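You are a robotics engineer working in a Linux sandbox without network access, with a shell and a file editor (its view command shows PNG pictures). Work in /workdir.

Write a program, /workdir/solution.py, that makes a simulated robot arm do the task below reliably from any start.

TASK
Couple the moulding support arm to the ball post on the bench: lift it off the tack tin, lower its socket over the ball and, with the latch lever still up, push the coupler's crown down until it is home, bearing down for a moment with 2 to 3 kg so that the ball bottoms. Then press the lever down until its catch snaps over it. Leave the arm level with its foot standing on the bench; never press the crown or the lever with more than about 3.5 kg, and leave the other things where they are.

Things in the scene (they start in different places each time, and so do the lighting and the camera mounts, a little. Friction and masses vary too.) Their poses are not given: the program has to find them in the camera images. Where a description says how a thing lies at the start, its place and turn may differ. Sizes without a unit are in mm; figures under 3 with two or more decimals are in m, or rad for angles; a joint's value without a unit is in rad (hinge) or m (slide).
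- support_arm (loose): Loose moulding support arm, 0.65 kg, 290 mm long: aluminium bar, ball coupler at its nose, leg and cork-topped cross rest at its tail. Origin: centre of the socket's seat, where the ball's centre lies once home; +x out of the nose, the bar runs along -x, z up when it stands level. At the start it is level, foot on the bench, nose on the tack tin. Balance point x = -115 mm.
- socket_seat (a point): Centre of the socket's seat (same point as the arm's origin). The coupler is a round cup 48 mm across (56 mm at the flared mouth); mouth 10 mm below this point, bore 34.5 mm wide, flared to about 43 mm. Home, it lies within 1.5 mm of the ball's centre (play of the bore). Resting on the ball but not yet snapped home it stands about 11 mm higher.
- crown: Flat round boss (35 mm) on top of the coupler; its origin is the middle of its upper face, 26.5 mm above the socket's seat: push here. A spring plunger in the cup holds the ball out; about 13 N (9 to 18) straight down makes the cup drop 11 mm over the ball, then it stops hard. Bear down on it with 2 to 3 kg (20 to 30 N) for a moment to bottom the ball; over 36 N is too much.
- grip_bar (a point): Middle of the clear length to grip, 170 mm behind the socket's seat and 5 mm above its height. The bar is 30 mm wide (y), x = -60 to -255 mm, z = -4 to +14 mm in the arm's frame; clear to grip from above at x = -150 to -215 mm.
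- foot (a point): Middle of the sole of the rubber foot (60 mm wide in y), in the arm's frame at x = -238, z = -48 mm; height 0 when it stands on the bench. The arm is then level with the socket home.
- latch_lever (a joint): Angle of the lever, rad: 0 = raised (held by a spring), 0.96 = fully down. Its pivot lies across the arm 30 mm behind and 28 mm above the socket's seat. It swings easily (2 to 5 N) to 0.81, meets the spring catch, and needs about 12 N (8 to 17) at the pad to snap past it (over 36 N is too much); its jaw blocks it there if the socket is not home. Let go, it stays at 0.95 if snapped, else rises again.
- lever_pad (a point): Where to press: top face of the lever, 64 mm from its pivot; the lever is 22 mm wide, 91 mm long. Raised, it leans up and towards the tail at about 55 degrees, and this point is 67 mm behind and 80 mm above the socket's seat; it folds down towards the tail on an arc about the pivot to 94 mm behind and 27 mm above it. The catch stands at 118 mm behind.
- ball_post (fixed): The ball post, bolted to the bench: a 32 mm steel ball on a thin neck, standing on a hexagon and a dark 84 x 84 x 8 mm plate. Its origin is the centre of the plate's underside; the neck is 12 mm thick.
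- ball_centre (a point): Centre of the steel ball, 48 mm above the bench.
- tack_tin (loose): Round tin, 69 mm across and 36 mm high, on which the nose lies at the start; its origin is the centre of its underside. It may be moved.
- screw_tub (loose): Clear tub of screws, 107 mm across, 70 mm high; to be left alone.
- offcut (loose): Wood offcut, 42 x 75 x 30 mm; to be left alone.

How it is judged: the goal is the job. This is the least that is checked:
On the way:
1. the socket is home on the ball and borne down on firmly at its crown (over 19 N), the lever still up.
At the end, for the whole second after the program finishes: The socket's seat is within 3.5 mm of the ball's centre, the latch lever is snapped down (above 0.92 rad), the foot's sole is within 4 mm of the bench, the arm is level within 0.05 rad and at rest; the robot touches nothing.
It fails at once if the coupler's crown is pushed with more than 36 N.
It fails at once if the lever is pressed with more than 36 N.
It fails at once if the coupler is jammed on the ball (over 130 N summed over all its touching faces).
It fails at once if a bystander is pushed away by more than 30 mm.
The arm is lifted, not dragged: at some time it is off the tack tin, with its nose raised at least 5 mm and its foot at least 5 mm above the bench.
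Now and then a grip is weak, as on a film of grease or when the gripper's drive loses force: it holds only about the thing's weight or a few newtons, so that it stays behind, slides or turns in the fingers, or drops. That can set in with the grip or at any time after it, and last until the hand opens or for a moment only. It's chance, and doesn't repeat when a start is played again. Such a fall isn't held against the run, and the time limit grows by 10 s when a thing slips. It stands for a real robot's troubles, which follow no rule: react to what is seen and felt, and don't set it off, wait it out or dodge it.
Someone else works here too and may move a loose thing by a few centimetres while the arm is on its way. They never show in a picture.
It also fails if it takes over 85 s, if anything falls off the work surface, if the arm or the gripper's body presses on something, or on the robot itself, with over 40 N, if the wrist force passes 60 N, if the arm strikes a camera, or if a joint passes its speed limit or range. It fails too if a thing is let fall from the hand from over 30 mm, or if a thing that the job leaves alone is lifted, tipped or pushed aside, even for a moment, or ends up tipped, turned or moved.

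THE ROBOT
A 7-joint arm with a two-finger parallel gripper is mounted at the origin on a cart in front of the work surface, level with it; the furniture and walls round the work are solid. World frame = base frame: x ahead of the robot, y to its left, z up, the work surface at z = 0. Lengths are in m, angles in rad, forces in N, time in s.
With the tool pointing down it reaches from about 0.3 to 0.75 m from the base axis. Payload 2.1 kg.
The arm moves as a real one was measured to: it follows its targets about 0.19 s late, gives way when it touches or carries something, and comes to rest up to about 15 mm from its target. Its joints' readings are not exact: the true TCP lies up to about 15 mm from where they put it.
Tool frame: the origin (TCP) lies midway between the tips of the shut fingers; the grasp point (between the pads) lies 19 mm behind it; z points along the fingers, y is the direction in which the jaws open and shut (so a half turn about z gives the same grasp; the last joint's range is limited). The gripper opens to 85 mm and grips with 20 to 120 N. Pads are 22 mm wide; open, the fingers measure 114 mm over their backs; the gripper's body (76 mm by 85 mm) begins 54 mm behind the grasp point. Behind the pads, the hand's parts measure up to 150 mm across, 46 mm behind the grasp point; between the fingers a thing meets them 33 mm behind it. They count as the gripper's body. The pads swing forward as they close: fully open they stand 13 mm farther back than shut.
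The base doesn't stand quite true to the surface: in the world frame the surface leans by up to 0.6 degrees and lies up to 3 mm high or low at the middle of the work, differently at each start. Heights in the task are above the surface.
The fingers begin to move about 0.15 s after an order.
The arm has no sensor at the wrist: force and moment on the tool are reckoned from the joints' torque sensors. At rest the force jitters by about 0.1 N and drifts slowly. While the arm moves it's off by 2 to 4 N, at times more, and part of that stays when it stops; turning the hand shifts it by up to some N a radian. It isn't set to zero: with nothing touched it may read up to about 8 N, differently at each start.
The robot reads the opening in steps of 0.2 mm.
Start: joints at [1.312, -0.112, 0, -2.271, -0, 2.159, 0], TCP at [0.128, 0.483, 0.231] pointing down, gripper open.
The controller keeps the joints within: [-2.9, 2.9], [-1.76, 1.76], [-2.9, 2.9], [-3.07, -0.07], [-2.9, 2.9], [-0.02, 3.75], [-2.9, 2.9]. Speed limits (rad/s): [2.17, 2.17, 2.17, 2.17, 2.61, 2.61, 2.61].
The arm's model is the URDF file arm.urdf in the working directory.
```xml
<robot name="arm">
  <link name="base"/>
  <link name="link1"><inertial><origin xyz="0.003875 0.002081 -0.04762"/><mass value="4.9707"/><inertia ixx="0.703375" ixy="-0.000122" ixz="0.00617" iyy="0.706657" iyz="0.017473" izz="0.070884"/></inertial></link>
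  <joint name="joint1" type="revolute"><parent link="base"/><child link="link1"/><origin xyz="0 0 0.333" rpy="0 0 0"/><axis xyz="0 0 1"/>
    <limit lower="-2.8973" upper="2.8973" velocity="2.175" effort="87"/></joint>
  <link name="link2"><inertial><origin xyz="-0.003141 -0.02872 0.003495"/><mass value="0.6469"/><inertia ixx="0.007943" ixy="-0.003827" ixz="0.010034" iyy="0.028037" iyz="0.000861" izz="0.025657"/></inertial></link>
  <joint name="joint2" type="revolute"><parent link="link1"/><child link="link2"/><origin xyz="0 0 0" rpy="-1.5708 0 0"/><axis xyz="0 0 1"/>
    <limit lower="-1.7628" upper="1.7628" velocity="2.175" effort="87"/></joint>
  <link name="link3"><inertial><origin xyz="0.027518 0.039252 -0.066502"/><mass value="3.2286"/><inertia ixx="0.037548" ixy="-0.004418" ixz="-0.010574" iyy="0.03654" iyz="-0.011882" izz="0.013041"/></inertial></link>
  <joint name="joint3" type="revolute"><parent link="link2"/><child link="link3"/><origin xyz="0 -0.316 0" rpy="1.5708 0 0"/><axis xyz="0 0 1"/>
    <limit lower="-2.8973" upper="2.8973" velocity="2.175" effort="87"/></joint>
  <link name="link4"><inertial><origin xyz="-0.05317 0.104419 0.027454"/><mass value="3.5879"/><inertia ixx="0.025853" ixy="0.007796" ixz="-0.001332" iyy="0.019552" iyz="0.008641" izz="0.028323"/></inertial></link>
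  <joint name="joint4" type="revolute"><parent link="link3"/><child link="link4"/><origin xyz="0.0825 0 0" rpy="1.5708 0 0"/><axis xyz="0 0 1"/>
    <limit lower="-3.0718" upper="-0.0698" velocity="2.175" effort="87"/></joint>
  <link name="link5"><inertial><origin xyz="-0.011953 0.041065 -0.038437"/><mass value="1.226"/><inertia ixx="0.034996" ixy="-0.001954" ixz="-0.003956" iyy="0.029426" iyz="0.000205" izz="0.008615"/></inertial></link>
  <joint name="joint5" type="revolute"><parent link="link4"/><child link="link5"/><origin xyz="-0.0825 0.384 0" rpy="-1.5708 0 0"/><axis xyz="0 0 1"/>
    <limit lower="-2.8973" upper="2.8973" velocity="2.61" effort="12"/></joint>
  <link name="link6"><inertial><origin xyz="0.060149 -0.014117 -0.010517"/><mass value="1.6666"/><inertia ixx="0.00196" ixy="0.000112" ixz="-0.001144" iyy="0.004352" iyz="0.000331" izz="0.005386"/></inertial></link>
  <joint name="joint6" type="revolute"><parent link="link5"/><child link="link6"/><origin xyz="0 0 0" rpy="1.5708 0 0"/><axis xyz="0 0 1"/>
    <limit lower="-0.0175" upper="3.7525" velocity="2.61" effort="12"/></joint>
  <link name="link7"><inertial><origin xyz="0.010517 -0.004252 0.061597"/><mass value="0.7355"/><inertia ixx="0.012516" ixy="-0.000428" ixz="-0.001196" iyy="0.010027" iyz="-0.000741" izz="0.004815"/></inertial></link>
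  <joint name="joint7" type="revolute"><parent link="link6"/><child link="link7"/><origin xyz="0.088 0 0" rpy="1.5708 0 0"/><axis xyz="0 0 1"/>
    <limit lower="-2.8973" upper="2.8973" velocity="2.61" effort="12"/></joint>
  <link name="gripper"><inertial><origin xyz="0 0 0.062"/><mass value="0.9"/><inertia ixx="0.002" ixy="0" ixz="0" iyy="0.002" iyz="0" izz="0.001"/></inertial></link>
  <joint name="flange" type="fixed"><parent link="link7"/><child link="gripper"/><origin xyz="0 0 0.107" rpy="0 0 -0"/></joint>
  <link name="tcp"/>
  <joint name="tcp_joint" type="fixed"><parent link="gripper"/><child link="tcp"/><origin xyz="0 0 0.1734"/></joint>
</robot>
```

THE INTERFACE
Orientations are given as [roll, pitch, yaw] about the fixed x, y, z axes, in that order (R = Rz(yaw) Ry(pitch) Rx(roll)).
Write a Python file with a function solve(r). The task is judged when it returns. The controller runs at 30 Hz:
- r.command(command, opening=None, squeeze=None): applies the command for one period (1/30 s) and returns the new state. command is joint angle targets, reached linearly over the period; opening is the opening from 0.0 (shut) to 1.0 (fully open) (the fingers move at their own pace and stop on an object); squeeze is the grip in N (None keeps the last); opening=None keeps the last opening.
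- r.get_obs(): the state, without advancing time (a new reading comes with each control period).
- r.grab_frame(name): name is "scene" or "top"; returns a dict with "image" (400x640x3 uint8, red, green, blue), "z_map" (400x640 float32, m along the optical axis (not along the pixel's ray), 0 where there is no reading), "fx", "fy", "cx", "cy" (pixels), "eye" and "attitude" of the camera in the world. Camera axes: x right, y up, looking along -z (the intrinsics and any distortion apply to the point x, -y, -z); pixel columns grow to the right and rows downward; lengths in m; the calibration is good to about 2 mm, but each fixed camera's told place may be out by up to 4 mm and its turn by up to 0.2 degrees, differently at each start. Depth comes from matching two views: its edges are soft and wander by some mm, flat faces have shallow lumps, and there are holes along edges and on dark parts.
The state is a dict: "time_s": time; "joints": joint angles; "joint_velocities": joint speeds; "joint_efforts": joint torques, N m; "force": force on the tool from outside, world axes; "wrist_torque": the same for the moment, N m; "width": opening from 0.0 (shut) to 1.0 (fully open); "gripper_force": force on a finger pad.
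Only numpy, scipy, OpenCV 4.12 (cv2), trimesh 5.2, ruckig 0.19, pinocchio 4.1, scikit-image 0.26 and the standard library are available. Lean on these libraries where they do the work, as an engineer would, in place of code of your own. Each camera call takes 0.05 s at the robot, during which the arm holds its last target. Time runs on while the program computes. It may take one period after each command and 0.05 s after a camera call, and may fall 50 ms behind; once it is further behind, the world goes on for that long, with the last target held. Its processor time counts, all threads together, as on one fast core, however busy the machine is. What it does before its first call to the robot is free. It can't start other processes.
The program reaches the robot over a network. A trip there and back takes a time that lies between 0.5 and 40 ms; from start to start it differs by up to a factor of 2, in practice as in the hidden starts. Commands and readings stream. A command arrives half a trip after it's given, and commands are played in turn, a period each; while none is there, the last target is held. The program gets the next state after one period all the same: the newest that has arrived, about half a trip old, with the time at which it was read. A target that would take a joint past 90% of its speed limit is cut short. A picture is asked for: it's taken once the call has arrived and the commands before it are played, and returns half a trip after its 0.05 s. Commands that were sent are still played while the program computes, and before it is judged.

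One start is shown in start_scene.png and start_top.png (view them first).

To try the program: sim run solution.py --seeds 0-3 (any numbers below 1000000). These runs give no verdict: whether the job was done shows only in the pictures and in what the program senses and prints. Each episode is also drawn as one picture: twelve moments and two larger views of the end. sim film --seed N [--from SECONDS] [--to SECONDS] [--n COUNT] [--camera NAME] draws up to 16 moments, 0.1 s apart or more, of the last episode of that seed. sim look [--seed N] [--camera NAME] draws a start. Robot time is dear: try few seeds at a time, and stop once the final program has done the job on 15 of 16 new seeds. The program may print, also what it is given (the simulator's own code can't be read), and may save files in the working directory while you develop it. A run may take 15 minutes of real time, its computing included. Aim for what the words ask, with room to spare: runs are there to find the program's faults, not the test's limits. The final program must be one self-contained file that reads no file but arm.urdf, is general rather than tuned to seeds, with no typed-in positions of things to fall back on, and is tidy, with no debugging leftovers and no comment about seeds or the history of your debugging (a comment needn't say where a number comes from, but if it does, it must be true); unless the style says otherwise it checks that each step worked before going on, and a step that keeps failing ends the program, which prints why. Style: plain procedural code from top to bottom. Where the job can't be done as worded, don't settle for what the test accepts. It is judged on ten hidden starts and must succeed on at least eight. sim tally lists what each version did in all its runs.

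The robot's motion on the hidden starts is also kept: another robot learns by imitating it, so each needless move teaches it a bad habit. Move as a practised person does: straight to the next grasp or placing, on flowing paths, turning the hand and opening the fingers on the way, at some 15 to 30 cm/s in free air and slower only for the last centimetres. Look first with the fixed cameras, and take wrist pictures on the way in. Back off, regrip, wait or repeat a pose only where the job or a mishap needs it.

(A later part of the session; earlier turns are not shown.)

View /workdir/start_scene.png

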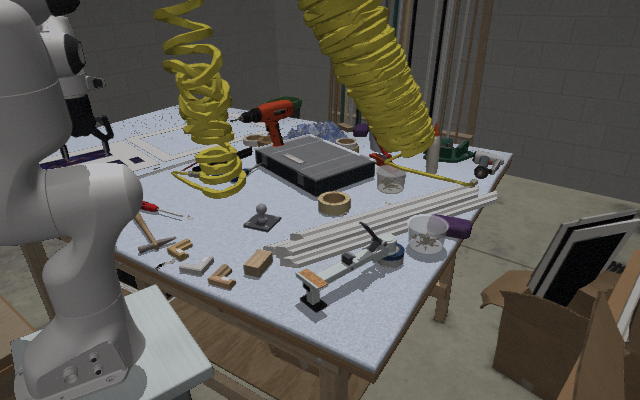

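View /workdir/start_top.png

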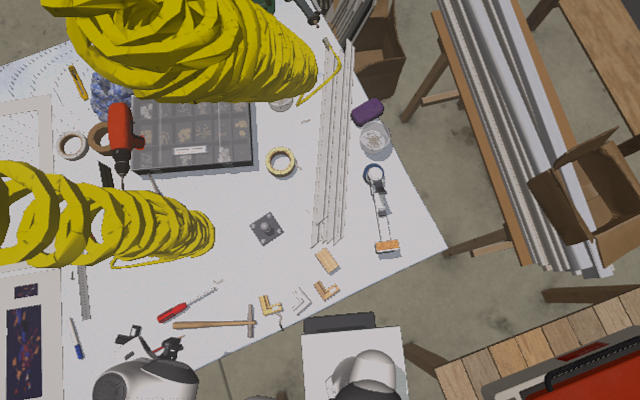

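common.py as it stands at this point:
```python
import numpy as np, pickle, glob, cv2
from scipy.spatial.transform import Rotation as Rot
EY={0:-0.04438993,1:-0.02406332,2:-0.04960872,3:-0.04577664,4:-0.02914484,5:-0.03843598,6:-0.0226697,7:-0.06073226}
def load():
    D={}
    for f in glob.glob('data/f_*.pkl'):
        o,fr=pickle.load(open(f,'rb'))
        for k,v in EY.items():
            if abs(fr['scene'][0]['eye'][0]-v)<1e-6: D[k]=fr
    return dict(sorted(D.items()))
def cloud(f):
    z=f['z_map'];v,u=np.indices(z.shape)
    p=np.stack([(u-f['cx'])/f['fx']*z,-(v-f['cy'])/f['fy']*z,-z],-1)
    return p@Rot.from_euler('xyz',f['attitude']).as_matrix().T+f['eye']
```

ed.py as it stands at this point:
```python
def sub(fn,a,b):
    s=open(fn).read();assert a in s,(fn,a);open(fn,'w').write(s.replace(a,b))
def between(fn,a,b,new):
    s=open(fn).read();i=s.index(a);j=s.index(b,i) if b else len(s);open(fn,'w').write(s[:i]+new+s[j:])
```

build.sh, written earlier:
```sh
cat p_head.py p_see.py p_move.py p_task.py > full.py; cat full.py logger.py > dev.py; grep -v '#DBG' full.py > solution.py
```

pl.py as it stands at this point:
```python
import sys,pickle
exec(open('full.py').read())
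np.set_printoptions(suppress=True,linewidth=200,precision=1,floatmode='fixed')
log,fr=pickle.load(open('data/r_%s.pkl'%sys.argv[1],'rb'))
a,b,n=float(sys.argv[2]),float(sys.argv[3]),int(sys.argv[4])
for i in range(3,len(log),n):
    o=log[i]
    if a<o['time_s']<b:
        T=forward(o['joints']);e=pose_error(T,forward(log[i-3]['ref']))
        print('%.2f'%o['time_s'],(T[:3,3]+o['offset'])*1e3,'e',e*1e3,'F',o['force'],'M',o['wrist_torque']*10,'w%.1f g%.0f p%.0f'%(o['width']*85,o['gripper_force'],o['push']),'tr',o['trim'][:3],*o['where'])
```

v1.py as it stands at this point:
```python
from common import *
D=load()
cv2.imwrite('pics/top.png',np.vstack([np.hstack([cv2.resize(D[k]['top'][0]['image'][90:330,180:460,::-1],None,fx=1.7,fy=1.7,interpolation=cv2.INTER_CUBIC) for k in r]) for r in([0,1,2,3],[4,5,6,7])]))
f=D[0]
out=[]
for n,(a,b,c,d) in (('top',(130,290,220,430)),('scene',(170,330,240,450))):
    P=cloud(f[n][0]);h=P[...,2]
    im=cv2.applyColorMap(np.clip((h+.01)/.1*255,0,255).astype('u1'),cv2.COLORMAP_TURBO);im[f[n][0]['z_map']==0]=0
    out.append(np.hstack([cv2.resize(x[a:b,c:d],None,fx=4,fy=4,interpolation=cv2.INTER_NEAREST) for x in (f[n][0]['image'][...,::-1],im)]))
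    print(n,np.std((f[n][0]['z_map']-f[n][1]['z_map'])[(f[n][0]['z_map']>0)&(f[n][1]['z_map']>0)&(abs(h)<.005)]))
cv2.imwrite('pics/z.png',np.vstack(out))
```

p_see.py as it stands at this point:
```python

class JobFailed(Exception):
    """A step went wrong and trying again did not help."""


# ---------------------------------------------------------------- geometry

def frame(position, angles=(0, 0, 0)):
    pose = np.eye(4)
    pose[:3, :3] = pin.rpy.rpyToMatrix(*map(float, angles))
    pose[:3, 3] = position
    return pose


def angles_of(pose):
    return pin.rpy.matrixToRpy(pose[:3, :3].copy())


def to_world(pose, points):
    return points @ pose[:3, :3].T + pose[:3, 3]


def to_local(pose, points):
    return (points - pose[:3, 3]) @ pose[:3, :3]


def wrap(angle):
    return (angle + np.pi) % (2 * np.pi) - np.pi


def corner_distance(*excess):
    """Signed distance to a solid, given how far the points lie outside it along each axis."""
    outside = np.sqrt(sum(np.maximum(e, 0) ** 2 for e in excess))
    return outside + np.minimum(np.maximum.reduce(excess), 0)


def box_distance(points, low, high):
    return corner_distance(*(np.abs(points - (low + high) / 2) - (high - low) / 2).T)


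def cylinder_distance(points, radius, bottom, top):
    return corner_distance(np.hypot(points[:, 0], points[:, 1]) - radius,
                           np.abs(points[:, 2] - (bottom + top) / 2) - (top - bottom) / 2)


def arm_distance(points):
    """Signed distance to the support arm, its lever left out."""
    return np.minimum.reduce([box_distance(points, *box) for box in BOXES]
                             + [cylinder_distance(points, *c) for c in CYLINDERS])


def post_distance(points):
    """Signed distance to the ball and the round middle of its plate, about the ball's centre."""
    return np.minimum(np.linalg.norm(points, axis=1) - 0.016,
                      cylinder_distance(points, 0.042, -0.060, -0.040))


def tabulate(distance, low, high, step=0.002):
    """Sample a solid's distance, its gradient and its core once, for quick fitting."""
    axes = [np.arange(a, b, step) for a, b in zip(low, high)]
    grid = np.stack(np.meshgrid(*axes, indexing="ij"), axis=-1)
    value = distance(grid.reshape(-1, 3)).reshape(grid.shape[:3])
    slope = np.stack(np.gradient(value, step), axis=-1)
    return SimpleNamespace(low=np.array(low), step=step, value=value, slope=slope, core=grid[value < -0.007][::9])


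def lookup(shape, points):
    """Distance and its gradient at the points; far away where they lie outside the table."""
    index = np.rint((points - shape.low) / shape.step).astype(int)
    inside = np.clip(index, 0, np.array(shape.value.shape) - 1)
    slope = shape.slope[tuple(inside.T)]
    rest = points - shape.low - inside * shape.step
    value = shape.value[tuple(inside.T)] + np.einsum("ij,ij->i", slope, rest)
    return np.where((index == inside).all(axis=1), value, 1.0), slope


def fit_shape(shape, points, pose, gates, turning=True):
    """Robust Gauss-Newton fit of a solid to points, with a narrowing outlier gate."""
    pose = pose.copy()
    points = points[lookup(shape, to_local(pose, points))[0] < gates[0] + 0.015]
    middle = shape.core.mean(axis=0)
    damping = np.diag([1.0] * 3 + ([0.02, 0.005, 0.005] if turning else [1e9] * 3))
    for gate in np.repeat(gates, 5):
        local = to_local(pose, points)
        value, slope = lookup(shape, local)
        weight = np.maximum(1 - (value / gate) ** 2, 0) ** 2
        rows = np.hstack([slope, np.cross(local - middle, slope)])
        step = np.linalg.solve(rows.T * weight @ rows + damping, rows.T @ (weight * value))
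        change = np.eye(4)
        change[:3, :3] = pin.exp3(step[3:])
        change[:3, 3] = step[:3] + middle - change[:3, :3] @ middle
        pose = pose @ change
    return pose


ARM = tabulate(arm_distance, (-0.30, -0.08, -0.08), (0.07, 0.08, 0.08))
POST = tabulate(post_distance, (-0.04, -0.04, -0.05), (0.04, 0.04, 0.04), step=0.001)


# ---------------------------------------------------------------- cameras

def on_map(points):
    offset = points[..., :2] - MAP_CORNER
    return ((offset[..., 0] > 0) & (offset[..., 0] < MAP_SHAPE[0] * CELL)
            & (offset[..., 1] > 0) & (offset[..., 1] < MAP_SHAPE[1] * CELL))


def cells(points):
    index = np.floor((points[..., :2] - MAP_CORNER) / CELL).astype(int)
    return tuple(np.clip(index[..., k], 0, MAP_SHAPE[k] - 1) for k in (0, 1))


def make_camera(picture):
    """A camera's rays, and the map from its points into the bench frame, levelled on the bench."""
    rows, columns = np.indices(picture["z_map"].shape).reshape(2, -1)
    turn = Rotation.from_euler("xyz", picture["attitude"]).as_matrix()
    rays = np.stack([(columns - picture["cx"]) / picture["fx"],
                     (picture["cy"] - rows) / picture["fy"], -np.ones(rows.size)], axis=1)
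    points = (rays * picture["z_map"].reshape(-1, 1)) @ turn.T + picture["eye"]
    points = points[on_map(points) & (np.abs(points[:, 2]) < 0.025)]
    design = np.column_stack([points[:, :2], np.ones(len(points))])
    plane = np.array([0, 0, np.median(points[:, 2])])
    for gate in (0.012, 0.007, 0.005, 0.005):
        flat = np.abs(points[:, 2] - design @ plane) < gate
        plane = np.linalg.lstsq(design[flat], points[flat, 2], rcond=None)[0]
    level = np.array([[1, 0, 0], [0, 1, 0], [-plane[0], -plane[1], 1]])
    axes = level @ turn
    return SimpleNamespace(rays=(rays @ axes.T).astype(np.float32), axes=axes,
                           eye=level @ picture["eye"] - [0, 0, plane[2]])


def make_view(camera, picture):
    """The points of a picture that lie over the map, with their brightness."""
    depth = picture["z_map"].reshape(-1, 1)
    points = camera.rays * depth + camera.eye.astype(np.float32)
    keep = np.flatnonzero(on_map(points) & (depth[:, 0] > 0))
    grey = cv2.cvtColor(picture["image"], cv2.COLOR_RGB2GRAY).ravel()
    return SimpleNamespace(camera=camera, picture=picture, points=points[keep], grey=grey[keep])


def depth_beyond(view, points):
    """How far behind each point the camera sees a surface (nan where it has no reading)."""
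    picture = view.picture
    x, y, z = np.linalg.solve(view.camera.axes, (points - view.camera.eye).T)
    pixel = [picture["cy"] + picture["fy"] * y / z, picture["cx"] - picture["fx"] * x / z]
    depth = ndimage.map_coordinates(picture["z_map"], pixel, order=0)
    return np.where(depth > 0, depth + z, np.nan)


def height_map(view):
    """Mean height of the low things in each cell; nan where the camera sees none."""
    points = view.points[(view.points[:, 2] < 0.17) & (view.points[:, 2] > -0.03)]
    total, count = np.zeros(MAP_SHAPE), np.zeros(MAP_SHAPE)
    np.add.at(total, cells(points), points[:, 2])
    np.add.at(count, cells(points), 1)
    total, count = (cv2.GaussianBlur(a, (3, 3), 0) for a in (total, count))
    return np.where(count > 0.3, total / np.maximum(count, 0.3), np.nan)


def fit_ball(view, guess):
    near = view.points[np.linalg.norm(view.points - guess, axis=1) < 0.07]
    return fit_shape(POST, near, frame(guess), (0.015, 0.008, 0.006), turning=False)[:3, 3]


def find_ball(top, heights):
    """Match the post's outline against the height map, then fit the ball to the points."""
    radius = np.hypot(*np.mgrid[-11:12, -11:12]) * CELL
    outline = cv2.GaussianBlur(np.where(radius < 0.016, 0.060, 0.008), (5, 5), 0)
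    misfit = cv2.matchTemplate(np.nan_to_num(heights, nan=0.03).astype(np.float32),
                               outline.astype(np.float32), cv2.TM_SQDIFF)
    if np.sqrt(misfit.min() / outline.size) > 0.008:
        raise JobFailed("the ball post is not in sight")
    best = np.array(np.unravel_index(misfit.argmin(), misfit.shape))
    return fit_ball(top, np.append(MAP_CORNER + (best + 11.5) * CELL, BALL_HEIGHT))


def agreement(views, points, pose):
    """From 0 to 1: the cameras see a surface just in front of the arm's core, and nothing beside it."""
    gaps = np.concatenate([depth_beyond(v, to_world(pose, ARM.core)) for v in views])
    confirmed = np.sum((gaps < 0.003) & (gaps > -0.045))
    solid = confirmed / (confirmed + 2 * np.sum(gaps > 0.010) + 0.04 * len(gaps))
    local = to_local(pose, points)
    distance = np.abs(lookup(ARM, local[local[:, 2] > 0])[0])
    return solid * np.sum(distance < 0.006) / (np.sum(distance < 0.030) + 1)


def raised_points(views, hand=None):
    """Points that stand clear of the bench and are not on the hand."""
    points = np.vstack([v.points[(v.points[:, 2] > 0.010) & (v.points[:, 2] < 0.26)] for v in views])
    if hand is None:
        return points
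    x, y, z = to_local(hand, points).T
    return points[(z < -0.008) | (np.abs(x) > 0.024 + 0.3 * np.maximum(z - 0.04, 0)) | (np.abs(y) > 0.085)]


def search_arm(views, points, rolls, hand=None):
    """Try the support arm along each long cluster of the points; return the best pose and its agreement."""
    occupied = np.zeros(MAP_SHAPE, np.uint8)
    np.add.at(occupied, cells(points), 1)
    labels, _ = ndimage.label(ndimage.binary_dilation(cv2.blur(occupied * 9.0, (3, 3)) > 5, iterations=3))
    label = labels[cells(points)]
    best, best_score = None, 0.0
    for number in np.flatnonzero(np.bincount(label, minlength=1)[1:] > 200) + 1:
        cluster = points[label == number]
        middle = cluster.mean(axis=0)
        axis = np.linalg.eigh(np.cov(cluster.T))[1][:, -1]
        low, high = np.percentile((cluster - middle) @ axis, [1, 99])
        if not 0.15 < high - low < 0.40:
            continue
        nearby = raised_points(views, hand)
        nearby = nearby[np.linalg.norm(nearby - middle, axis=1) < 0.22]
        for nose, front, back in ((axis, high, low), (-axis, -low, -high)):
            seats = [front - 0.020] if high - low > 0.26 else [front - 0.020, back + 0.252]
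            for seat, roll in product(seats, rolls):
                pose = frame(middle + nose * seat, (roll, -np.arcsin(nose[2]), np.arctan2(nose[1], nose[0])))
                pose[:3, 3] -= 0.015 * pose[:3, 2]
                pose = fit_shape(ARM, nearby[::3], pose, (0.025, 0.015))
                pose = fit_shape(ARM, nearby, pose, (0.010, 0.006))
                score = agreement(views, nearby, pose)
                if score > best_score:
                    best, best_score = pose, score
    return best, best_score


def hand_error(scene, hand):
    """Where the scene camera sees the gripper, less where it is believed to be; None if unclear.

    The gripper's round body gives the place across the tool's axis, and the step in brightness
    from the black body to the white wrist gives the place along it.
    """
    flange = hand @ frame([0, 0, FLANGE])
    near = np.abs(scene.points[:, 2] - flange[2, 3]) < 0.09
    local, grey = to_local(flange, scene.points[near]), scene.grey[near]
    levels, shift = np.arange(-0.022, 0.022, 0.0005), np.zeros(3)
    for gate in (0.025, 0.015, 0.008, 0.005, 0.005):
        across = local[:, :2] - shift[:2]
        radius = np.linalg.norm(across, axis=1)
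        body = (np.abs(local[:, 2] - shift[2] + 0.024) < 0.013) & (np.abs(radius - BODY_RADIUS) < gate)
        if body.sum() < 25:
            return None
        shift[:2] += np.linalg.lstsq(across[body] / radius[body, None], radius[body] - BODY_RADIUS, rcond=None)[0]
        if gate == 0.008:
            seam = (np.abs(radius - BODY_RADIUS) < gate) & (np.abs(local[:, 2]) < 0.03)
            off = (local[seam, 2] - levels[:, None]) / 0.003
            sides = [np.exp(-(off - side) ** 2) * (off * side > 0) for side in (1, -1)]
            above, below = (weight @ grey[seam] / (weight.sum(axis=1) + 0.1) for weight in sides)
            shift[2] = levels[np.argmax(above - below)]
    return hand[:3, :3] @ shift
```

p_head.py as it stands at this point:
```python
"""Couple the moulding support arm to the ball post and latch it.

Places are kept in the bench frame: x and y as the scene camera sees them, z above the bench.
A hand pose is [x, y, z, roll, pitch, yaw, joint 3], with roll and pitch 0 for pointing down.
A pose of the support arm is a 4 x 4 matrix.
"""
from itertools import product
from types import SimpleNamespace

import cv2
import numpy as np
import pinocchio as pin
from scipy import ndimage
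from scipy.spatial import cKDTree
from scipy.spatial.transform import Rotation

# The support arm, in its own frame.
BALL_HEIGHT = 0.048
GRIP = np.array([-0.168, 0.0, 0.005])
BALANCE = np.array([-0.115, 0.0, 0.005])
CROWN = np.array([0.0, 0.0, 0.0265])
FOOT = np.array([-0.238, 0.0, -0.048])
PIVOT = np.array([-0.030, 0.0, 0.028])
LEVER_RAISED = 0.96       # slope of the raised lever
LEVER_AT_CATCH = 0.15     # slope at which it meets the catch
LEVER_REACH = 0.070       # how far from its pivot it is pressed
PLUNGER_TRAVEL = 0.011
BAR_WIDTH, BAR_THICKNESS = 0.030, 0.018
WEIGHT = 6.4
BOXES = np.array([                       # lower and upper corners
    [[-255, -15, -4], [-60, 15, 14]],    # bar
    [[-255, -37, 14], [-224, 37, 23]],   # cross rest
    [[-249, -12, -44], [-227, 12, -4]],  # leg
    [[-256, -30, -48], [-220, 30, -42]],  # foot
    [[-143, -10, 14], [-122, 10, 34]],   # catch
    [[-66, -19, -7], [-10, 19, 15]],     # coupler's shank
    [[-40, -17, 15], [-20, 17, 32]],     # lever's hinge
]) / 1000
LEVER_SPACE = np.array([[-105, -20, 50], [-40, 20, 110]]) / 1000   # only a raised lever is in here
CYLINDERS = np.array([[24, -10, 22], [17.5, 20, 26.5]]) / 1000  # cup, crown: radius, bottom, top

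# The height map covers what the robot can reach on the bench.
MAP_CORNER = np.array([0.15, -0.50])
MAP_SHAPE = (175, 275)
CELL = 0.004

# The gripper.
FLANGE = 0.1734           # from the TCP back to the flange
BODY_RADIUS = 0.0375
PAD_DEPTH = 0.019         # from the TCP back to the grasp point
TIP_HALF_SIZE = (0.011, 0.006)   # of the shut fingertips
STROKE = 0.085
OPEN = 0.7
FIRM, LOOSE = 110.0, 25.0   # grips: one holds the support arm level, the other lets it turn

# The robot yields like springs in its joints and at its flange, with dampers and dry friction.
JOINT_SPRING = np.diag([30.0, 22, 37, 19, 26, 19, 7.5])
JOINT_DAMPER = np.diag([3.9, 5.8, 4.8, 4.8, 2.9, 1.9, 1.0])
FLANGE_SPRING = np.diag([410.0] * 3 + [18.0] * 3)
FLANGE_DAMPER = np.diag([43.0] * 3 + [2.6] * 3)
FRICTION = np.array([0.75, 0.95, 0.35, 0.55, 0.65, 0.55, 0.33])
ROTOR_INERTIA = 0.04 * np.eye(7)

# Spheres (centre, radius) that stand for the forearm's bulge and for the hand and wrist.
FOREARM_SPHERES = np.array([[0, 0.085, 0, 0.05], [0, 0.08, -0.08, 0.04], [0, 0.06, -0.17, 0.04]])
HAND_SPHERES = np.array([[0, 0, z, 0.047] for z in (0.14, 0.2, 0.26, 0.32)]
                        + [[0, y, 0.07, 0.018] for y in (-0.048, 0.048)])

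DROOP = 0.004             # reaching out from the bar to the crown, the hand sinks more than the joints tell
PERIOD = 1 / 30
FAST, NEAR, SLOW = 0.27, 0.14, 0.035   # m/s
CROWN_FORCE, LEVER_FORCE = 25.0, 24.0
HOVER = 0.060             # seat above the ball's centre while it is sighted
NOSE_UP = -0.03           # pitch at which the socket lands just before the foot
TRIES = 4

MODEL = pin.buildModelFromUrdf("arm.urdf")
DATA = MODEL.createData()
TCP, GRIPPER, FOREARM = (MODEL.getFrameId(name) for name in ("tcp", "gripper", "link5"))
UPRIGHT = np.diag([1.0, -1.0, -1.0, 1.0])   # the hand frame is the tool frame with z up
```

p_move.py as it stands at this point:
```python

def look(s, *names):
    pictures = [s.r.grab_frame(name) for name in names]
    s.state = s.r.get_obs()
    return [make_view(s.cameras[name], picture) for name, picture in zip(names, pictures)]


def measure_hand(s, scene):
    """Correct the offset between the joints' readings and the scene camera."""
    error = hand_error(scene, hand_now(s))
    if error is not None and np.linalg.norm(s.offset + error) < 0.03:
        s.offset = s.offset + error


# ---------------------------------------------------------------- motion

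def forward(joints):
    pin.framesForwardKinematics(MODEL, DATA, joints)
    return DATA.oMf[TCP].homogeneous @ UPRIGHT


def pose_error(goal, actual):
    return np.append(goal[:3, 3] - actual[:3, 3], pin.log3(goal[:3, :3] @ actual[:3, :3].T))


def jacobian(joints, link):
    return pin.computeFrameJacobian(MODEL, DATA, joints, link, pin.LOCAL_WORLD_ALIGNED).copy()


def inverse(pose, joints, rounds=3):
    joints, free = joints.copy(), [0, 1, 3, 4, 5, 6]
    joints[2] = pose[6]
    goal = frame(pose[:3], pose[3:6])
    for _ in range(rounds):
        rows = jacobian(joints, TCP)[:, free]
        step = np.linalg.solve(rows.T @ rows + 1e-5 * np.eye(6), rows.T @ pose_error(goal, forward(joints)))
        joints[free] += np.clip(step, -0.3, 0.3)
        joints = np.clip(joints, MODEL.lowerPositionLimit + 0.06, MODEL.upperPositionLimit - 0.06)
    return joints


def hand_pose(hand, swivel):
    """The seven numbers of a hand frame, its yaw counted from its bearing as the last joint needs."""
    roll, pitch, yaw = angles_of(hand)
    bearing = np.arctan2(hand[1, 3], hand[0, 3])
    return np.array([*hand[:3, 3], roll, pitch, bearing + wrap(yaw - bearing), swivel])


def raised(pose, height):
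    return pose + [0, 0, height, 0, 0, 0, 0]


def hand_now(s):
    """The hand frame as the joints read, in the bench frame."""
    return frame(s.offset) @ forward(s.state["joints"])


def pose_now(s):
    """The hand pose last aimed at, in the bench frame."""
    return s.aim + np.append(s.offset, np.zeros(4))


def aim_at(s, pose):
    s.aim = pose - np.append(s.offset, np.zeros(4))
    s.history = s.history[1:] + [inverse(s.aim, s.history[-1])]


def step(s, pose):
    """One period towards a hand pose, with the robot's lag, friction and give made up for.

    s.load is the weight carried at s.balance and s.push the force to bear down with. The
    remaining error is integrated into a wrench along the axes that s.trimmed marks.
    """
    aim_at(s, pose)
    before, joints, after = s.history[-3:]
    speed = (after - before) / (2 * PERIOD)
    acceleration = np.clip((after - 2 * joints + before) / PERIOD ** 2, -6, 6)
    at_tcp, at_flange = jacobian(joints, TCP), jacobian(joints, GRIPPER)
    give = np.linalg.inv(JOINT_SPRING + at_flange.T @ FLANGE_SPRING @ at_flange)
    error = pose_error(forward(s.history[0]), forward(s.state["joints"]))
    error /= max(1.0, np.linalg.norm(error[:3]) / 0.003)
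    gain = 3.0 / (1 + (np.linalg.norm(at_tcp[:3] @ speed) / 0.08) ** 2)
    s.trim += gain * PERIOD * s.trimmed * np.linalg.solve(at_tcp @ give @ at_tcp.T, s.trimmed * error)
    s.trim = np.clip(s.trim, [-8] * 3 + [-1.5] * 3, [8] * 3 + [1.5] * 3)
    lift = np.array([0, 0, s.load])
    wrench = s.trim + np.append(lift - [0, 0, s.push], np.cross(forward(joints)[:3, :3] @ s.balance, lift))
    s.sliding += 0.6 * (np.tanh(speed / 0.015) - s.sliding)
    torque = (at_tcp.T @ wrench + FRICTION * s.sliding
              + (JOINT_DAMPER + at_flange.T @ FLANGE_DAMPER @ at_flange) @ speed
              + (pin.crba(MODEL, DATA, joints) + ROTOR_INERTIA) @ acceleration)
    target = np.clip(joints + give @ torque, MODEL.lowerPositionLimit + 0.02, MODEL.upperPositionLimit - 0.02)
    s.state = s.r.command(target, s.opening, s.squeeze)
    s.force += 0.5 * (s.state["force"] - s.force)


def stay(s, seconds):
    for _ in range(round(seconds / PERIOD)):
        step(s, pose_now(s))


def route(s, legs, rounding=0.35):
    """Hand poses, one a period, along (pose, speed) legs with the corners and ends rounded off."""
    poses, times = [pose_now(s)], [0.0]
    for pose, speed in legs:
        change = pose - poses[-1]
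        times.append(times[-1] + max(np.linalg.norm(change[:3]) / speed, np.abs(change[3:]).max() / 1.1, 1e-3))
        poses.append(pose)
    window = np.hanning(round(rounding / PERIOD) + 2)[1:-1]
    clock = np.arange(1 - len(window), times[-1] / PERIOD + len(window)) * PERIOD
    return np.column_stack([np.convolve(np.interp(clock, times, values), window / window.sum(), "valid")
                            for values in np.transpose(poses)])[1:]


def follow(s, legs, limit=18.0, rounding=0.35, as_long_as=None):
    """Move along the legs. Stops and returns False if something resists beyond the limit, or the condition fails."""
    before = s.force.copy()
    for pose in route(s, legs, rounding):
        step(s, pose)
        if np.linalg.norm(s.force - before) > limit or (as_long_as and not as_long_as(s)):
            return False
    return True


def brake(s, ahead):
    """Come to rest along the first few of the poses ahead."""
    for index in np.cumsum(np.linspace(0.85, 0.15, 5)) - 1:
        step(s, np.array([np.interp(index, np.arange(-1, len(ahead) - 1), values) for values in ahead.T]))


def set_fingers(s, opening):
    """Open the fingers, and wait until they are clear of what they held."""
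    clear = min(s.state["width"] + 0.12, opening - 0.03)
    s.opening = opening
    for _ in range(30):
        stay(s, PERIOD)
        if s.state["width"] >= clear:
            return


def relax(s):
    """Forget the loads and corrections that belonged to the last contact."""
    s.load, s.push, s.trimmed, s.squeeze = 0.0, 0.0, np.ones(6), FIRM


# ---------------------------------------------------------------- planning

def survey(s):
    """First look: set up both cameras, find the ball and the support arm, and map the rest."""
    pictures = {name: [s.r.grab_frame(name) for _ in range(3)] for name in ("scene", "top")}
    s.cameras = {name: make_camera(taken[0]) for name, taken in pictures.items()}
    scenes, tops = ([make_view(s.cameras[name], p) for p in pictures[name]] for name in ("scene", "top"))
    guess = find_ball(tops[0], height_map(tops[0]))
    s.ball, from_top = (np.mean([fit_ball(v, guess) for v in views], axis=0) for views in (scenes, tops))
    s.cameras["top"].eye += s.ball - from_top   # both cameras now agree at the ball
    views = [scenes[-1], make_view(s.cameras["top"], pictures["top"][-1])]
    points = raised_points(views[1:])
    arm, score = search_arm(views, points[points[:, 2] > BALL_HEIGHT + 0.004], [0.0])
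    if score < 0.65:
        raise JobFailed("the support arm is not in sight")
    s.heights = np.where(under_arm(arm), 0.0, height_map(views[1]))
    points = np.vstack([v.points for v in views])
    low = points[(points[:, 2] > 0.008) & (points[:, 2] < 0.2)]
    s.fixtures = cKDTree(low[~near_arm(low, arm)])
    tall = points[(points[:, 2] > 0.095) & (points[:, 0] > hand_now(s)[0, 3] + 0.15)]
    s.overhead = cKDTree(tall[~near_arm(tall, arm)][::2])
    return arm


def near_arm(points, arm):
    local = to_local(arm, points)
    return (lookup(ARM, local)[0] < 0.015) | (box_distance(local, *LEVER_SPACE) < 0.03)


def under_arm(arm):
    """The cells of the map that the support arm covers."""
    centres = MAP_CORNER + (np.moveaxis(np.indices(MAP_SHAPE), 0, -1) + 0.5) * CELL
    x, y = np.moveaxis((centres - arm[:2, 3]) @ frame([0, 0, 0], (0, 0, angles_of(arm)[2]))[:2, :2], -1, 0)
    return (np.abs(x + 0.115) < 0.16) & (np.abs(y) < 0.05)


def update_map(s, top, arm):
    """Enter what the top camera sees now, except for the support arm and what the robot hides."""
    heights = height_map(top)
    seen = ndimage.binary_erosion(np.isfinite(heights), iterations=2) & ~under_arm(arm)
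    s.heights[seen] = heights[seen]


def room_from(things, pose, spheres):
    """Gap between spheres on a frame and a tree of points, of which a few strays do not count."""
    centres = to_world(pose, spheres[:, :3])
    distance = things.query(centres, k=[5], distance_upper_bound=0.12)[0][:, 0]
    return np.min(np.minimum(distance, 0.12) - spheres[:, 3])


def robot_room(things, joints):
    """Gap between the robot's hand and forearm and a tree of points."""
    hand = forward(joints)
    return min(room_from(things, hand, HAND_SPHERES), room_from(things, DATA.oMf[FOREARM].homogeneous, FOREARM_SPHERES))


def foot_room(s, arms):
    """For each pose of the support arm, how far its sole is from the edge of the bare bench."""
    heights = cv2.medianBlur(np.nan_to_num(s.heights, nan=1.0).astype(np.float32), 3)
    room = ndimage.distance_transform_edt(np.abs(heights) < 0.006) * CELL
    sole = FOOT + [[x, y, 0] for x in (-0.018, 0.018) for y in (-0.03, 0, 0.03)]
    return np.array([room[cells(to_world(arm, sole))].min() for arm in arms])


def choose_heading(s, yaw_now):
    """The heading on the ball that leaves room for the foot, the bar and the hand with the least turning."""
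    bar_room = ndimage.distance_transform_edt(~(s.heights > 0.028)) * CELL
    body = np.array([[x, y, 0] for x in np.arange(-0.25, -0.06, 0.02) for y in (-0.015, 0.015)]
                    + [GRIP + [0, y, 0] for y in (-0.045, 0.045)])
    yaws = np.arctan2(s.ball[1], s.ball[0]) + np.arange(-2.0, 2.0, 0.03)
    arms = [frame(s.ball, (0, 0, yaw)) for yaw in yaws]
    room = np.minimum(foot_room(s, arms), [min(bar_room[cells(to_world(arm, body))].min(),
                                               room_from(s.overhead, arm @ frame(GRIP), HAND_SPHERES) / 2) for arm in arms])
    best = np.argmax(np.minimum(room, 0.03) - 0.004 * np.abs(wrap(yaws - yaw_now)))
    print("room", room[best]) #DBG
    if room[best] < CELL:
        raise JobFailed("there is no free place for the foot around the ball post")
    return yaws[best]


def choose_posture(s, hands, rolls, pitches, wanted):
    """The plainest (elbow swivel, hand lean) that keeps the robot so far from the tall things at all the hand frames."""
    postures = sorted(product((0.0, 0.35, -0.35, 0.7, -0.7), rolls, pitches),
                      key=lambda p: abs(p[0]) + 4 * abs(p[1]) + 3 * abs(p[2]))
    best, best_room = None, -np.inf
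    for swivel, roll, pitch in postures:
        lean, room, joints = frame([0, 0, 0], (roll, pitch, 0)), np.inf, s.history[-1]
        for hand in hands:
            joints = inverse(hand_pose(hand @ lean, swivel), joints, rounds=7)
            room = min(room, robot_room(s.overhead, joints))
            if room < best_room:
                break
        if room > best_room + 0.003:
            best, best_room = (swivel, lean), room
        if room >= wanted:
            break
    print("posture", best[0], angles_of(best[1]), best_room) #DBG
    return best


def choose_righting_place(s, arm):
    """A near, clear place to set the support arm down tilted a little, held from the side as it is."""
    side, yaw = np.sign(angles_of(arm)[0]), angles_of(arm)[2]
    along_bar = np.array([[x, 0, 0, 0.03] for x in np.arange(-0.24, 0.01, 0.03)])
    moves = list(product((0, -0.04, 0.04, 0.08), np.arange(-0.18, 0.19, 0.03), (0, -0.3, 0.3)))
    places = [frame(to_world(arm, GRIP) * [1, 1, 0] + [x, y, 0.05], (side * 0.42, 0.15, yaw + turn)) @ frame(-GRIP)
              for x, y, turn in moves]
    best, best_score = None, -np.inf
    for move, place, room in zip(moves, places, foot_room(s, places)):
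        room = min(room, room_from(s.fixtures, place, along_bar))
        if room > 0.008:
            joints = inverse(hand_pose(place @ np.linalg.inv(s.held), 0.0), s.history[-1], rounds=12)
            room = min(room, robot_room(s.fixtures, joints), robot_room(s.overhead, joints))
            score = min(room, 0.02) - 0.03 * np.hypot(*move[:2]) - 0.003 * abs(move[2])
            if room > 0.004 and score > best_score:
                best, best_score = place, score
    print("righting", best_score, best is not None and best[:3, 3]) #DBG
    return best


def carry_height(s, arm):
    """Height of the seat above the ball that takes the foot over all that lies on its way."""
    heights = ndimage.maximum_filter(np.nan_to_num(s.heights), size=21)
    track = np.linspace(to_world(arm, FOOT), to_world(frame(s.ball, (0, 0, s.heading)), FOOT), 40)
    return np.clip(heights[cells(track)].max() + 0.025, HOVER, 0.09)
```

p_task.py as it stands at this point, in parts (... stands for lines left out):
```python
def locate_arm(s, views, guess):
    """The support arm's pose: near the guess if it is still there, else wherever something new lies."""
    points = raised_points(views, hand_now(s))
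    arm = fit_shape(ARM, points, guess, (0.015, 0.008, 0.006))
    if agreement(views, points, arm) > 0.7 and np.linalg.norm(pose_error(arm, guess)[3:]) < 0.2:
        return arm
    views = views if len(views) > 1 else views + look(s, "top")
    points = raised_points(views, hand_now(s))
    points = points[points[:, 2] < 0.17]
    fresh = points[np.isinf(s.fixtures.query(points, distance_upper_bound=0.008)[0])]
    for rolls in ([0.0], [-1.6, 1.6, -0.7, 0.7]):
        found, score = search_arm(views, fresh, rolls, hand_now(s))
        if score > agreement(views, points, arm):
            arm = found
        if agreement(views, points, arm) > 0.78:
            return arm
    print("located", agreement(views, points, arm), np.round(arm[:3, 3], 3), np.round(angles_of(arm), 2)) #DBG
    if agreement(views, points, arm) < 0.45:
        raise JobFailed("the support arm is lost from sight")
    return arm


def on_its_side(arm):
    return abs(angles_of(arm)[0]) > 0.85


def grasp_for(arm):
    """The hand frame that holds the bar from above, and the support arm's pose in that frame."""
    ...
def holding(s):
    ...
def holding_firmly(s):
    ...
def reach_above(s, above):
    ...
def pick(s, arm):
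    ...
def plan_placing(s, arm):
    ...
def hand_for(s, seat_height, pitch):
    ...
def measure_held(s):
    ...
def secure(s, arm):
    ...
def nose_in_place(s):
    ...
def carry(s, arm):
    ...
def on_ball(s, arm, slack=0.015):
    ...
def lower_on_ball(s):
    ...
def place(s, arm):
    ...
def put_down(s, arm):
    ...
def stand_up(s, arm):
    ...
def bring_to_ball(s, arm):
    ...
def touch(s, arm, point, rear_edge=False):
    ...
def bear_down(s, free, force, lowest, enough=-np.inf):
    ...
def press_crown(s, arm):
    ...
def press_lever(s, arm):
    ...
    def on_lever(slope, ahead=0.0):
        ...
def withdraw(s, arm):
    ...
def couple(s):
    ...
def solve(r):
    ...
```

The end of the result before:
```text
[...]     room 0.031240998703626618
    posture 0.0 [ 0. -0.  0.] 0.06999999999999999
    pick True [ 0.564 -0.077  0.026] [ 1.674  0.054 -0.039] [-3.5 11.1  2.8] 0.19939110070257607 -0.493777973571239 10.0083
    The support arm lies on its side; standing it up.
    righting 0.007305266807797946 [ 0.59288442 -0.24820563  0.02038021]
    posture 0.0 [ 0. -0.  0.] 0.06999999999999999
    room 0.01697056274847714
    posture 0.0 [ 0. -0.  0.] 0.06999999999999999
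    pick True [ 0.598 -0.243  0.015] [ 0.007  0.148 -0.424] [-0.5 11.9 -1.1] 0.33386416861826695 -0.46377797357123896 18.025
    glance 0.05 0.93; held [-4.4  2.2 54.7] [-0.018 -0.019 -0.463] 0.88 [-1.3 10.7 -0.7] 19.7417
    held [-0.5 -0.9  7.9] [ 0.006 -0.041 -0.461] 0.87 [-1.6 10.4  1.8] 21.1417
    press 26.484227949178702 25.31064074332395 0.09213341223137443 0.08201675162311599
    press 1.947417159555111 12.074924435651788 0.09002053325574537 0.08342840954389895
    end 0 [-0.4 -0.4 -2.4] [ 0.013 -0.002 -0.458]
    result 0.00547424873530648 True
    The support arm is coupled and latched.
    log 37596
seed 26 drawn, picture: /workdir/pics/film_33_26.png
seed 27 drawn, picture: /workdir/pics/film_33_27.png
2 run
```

```bash
cd /workdir; cat > t7.py <<'E'
from common import *
import sys,time
exec(open('full.py').read())
np.set_printoptions(suppress=True,linewidth=220,precision=3)
q0=np.array([1.312,-0.112,0,-2.271,0,2.159,0])
def setup(tag):
    log,fr=pickle.load(open('data/r_%s.pkl'%tag,'rb'));it=iter(fr)
    s=SimpleNamespace(r=SimpleNamespace(grab_frame=lambda n:next(it)[2]),state={'joints':q0},offset=np.zeros(3),history=[q0]*5)
    arm=survey(s);return s,arm,log,fr
if __name__=='__main__':
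  s,arm,log,fr=setup('56562')
  print([(k,n,round(log[i-1]['time_s'],1)) for k,(n,i,f) in enumerate(fr)][6:])
  ims=[]
  for k in(12,14):
    i=fr[k][1];s.state=log[i-1];s.offset=log[i]['offset'];views=[make_view(s.cameras[n],f) for n,_,f in fr[k:k+2]]
    pts=raised_points(views,hand_now(s));pts=pts[pts[:,2]<.17];fresh=pts[np.isinf(s.fixtures.query(pts,distance_upper_bound=.008)[0])]
    im=np.zeros((900,900,3),'u1')
    for P,c in((pts,(0,0,200)),(fresh,(255,255,255))):
        P=P[(abs(P[:,0]-.5)<.22)&(abs(P[:,1]-.2)<.22)];im[((.72-P[:,0])*2000).astype(int),((.42-P[:,1])*2000).astype(int)]=c
    ims.append(cv2.dilate(im,np.ones((2,2))))
    for r in(0,-1.6,1.6):
        a,sc=search_arm(views,fresh,[r],hand_now(s));print(k,r,sc,a[:3,3],angles_of(a))
    for x in(.57,.59):
        a=fit_shape(ARM,pts,frame([x,.21,.03],(-1.6,0,.05)),(.025,.015,.01,.006));print('true',agreement(views,pts,a),a[:3,3],angles_of(a))
  cv2.imwrite('pics/z.png',np.hstack(ims))
E
OMP_NUM_THREADS=1 python t7.py
```

View /workdir/pics/z.png

```text
[(6, 'scene', 4.1), (7, 'top', 5.1), (8, 'scene', 6.2), (9, 'scene', 6.8), (10, 'scene', 7.4), (11, 'top', 7.4), (12, 'scene', 8.2), (13, 'top', 8.2), (14, 'scene', 10.1), (15, 'top', 10.1), (16, 'top', 11.2), (17, 'scene', 13.0), (18, 'top', 13.0)]
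12 0 0.694592692742554 [0.349 0.198 0.031] [ 0.154 -0.011  3.07 ]
12 -1.6 0.6851313064350172 [0.581 0.176 0.024] [-1.705  0.063 -0.033]
12 1.6 0.5217976809670719 [0.582 0.187 0.027] [ 1.974  0.053 -0.034]
true 0.6854328570435024 [0.581 0.176 0.024] [-1.708  0.063 -0.033]
true 0.6831794937397678 [0.581 0.176 0.024] [-1.709  0.063 -0.033]
14 0 0.4974317712341631 [0.582 0.193 0.023] [0.168 0.058 0.064]
14 -1.6 0.6198898938204028 [0.349 0.197 0.032] [-1.524 -0.017  3.081]
14 1.6 0.4888592573021679 [0.578 0.201 0.025] [1.743 0.045 0.155]
true 0.5533322071347362 [0.581 0.176 0.023] [-1.657  0.06  -0.034]
true 0.5520116052084003 [0.581 0.176 0.023] [-1.657  0.06  -0.034]
```

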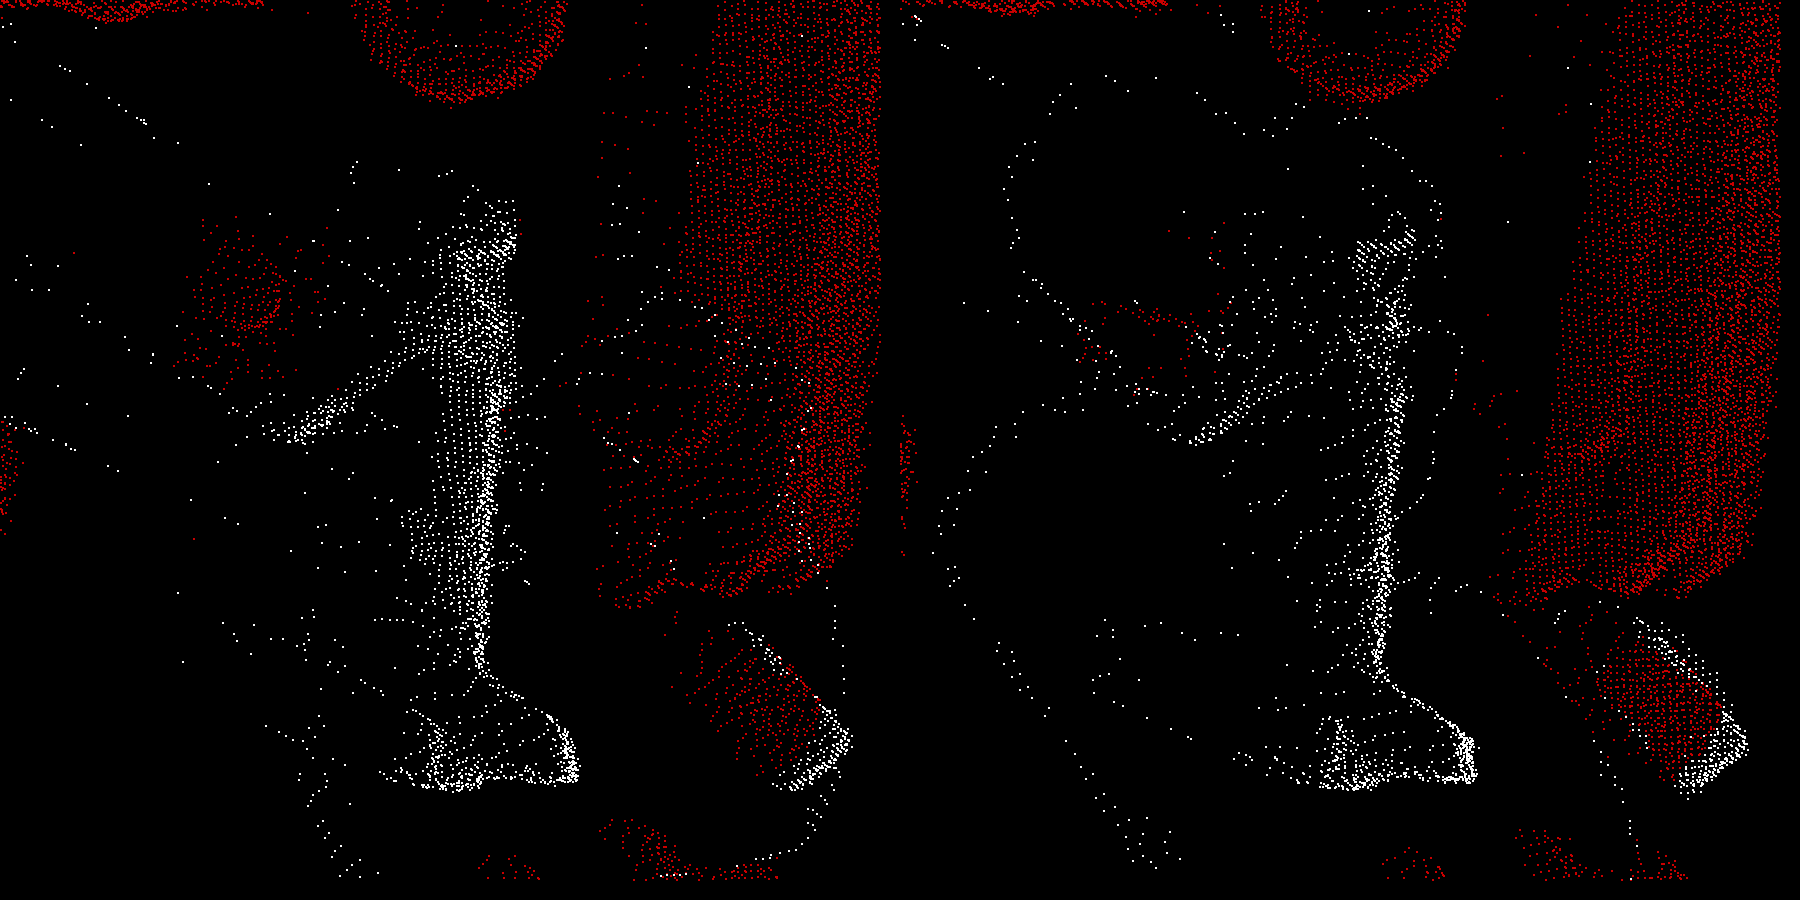

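```bash
cd /workdir; python - <<'E'
from ed import *
between('p_see.py','def search_arm','def hand_error','''def explained(points, pose):
    """Share of the points round the support arm that lie on it or on its raised lever."""
    local = to_local(pose, points)
    local = local[box_distance(local, *BOXES[0]) < 0.11]
    lever = box_distance(to_local(frame(PIVOT, (0, LEVER_RAISED, 0)), local), *LEVER_BOX)
    return np.sum(np.minimum(lookup(ARM, local)[0], lever) < 0.007) / (len(local) + 1)


def arm_candidates(points, fresh, rolls):
    """Poses of the support arm fitted to the points, starting from each long cluster of the fresh ones."""
    occupied = np.zeros(MAP_SHAPE, np.float32)
    np.add.at(occupied, cells(fresh), 1)
    labels, _ = ndimage.label(ndimage.binary_dilation(cv2.blur(occupied, (3, 3)) > 0.6, iterations=3))
    label, poses = labels[cells(fresh)], []
    for number in np.flatnonzero(np.bincount(label, minlength=1)[1:] > 200) + 1:
        cluster = fresh[label == number]
        middle = np.median(cluster, axis=0)
        axis = np.linalg.eigh(np.cov(cluster.T))[1][:, -1]
        low, high = np.percentile((cluster - middle) @ axis, [1, 99])
        if not 0.15 < high - low < 0.40:
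            continue
        nearby = points[np.linalg.norm(points - middle, axis=1) < 0.22]
        for nose, front, back in ((axis, high, low), (-axis, -low, -high)):
            seats = [front - 0.020] if 0.26 < high - low < 0.29 else [front - 0.020, back + 0.252]
            for seat, roll in product(seats, rolls):
                pose = frame(middle + nose * seat, (roll, -np.arcsin(nose[2]), np.arctan2(nose[1], nose[0])))
                pose[2, 3] -= 0.012
                pose = fit_shape(ARM, nearby[::3], pose, (0.025, 0.015))
                poses.append(fit_shape(ARM, nearby, pose, (0.010, 0.006)))
    return poses


def best_candidate(views, points, fresh, poses):
    """The pose that accounts best for the pictures without sinking into the bench, and its agreement."""
    poses = [pose for pose in poses if to_world(pose, FOOT)[2] > -0.012]
    if not poses:
        return None, 0.0
    scores = np.array([agreement(views, points, pose) for pose in poses])
    best = np.argmax(scores * np.array([explained(fresh, pose) for pose in poses]) ** 2)
    return poses[best], scores[best]


''')
sub('p_head.py','LEVER_SPACE =','LEVER_BOX = np.array([[-91, -11, -7], [0, 11, 0]]) / 1000          # about its pivot, folded flat\nLEVER_SPACE =')
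sub('p_move.py','''    points = raised_points(views[1:])
    arm, score = search_arm(views, points[points[:, 2] > BALL_HEIGHT + 0.004], [0.0])''','''    points, high = raised_points(views), raised_points(views[1:])
    high = high[high[:, 2] > BALL_HEIGHT + 0.004]
    arm, score = best_candidate(views, points, high, arm_candidates(points, high, [0.0]))''')
between('p_task.py','    for rolls in ([0.0]','def on_its_side','''    poses = [arm]
    for rolls in ([0.0], [-1.6, 1.6, -0.7, 0.7]):
        poses += arm_candidates(points, fresh, rolls)
        arm, score = best_candidate(views, points, fresh, poses)
        if score > 0.78:
            break
    print("located", score, np.round(arm[:3, 3], 3), np.round(angles_of(arm), 2)) #DBG
    if score < 0.45:
        raise JobFailed("the support arm is lost from sight")
    return arm


''')
between('p_move.py','def foot_room','def choose_heading','''def bench_room(s, arms, points=SOLE):
    """For each pose of the support arm, how far these points of it are from the edge of the bare bench."""
    heights = cv2.medianBlur(np.nan_to_num(s.heights, nan=1.0).astype(np.float32), 3)
    room = ndimage.distance_transform_edt(np.abs(heights) < 0.006) * CELL
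    return np.array([room[cells(to_world(arm, points))].min() for arm in arms])


''')
sub('p_head.py','PIVOT =','SOLE = FOOT + [[x, y, 0] for x in (-0.018, 0.018) for y in (-0.03, 0, 0.03)]\nPIVOT =')
sub('p_move.py','zip(moves, places, foot_room(s, places))','zip(moves, places, bench_room(s, places, footprint))')
sub('p_move.py','    moves = list(','    footprint = np.vstack([SOLE, [[0.02, -0.04, 0], [0.02, 0.04, 0]]])\n    moves = list(')
sub('p_move.py','foot_room(','bench_room(');sub('p_task.py','foot_room(','bench_room(')
E
sh build.sh; cat > t8.py <<'E'
from t7 import *
import io,contextlib
def L(s,fr,k,guess):
    nxt=[f for n,_,f in fr[k+1:] if n=='top'][0];s.r=SimpleNamespace(grab_frame=lambda n:nxt,get_obs=lambda:s.state)
    t=time.process_time();a=locate_arm(s,[make_view(s.cameras['scene'],fr[k][2])],guess);return a,time.process_time()-t
s,arm,log,fr=setup('56562')
for k in(12,14):
    i=fr[k][1];s.state=log[i-1];s.offset=log[i]['offset'];a,t=L(s,fr,k,arm)
s.held=grasp_for(a)[1];s.history=[log[i]['ref']]*5;t=time.process_time();choose_righting_place(s,a);print(time.process_time()-t)
s,arm,log,fr=setup('37596');a=frame([.564,-.077,.026],[1.674,.054,-.039]);s.held=grasp_for(a)[1];s.history=[log[300]['ref']]*5;choose_righting_place(s,a)
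# a moved arm: wrong guesses at the look from above the bar
rng=np.random.default_rng(0)
for fn in sorted(glob.glob('data/r_*')):
    s,arm,log,fr=setup(fn[7:-4]);i=fr[6][1];s.state=log[i-1];s.offset=log[i]['offset'];o=[]
    for d in(.012,.02,.03,.045):
        th=rng.uniform(0,6.3);g=arm@frame([-.115,0,0])@frame([d*np.cos(th),d*np.sin(th),0],(0,0,rng.uniform(-.2,.2)))@frame([.115,0,0])
        with contextlib.redirect_stdout(io.StringIO()): a,t=L(s,fr,6,g)
        o+=[np.linalg.norm(to_world(a,GRIP)-to_world(arm,GRIP))*1e3,t*1e3]
    print(fn,np.round(o).astype(int),arm[:3,3],angles_of(arm))
E
OMP_NUM_THREADS=1 python t8.py
```

```text
located 0.6831794937397678 [0.581 0.176 0.024] [-1.71  0.06 -0.03]
located 0.5519050414728507 [0.581 0.176 0.023] [-1.66  0.06 -0.03]
righting 0.012022205101855957 [0.609 0.161 0.02 ]
0.032221915999999684
righting -inf False
data/r_24063.pkl [  3  22   3  22   2 122   2 106] [0.63  0.278 0.047] [0.003 0.003 0.318]
data/r_31985.pkl [ 1 24  1 90  1 94  1 96] [0.586 0.17  0.047] [ 0.028  0.001 -0.434]
data/r_35505.pkl [  2  24   2  22  11  26   2 107] [0.583 0.255 0.048] [ 0.026 -0.001 -0.558]
data/r_37596.pkl [  1  28   1  28   1 107   1 103] [0.6   0.206 0.047] [-0.034  0.002 -0.176]
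data/r_38435.pkl [  1  29   2  27   4  26   1 107] [0.594 0.301 0.045] [-0.033  0.013 -0.266]
data/r_38763.pkl [  1  29   1  30   1  27   1 102] [ 0.645 -0.18   0.049] [ 0.033 -0.007 -0.255]
data/r_41143.pkl [ 2 25  2 24  3 25  2 93] [0.589 0.338 0.047] [0.006 0.005 0.065]
data/r_41481.pkl [  1  28   1  29   1  30   1 109] [ 0.647 -0.192  0.047] [-0.025 -0.004 -0.442]
data/r_44389.pkl [  1  31   1  30   1  33   1 121] [ 0.641 -0.163  0.046] [-0.001  0.009 -0.427]
data/r_47117.pkl [  1  30   1  28   1 110   1 109] [ 0.646 -0.147  0.05 ] [ 0.015 -0.007 -0.017]
data/r_47532.pkl [ 1 26  1 25  1 23  1 71] [0.56  0.154 0.046] [ 0.008  0.001 -0.482]
data/r_48931.pkl [  2  24   2 115   2  24   2  90] [0.618 0.33  0.048] [-0.064 -0.013  0.287]
data/r_49401.pkl [  1  27   1  28   0  28   1 103] [ 0.635 -0.137  0.048] [ 0.032 -0.005 -0.307]
data/r_53468.pkl [  1  29   1  29   2  30   1 109] [ 0.659 -0.177  0.049] [ 0.028 -0.004 -0.239]
data/r_56562.pkl [  1 104   4  27   1  27   1 102] [ 0.615 -0.125  0.048] [-0.029 -0.005  0.311]
data/r_58339.pkl [ 1 24  1 22  1 21  2 91] [0.601 0.261 0.047] [ 0.031 -0.003  0.065]
data/r_59282.pkl [  1  33   1  33  12  33   0 119] [ 0.612 -0.152  0.048] [-0.024 -0.006 -0.407]
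data/r_60318.pkl [ 1 23  1 23  1 24  1 89] [0.555 0.371 0.049] [-0.002 -0.012  0.112]
data/r_60732.pkl [ 1 23  2 23  1 22  2 89] [0.563 0.247 0.047] [-0.014 -0.003 -0.401]
data/r_63496.pkl [  1  30   1  28   0  29   1 108] [ 0.663 -0.177  0.049] [-0.006 -0.009 -0.206]
```

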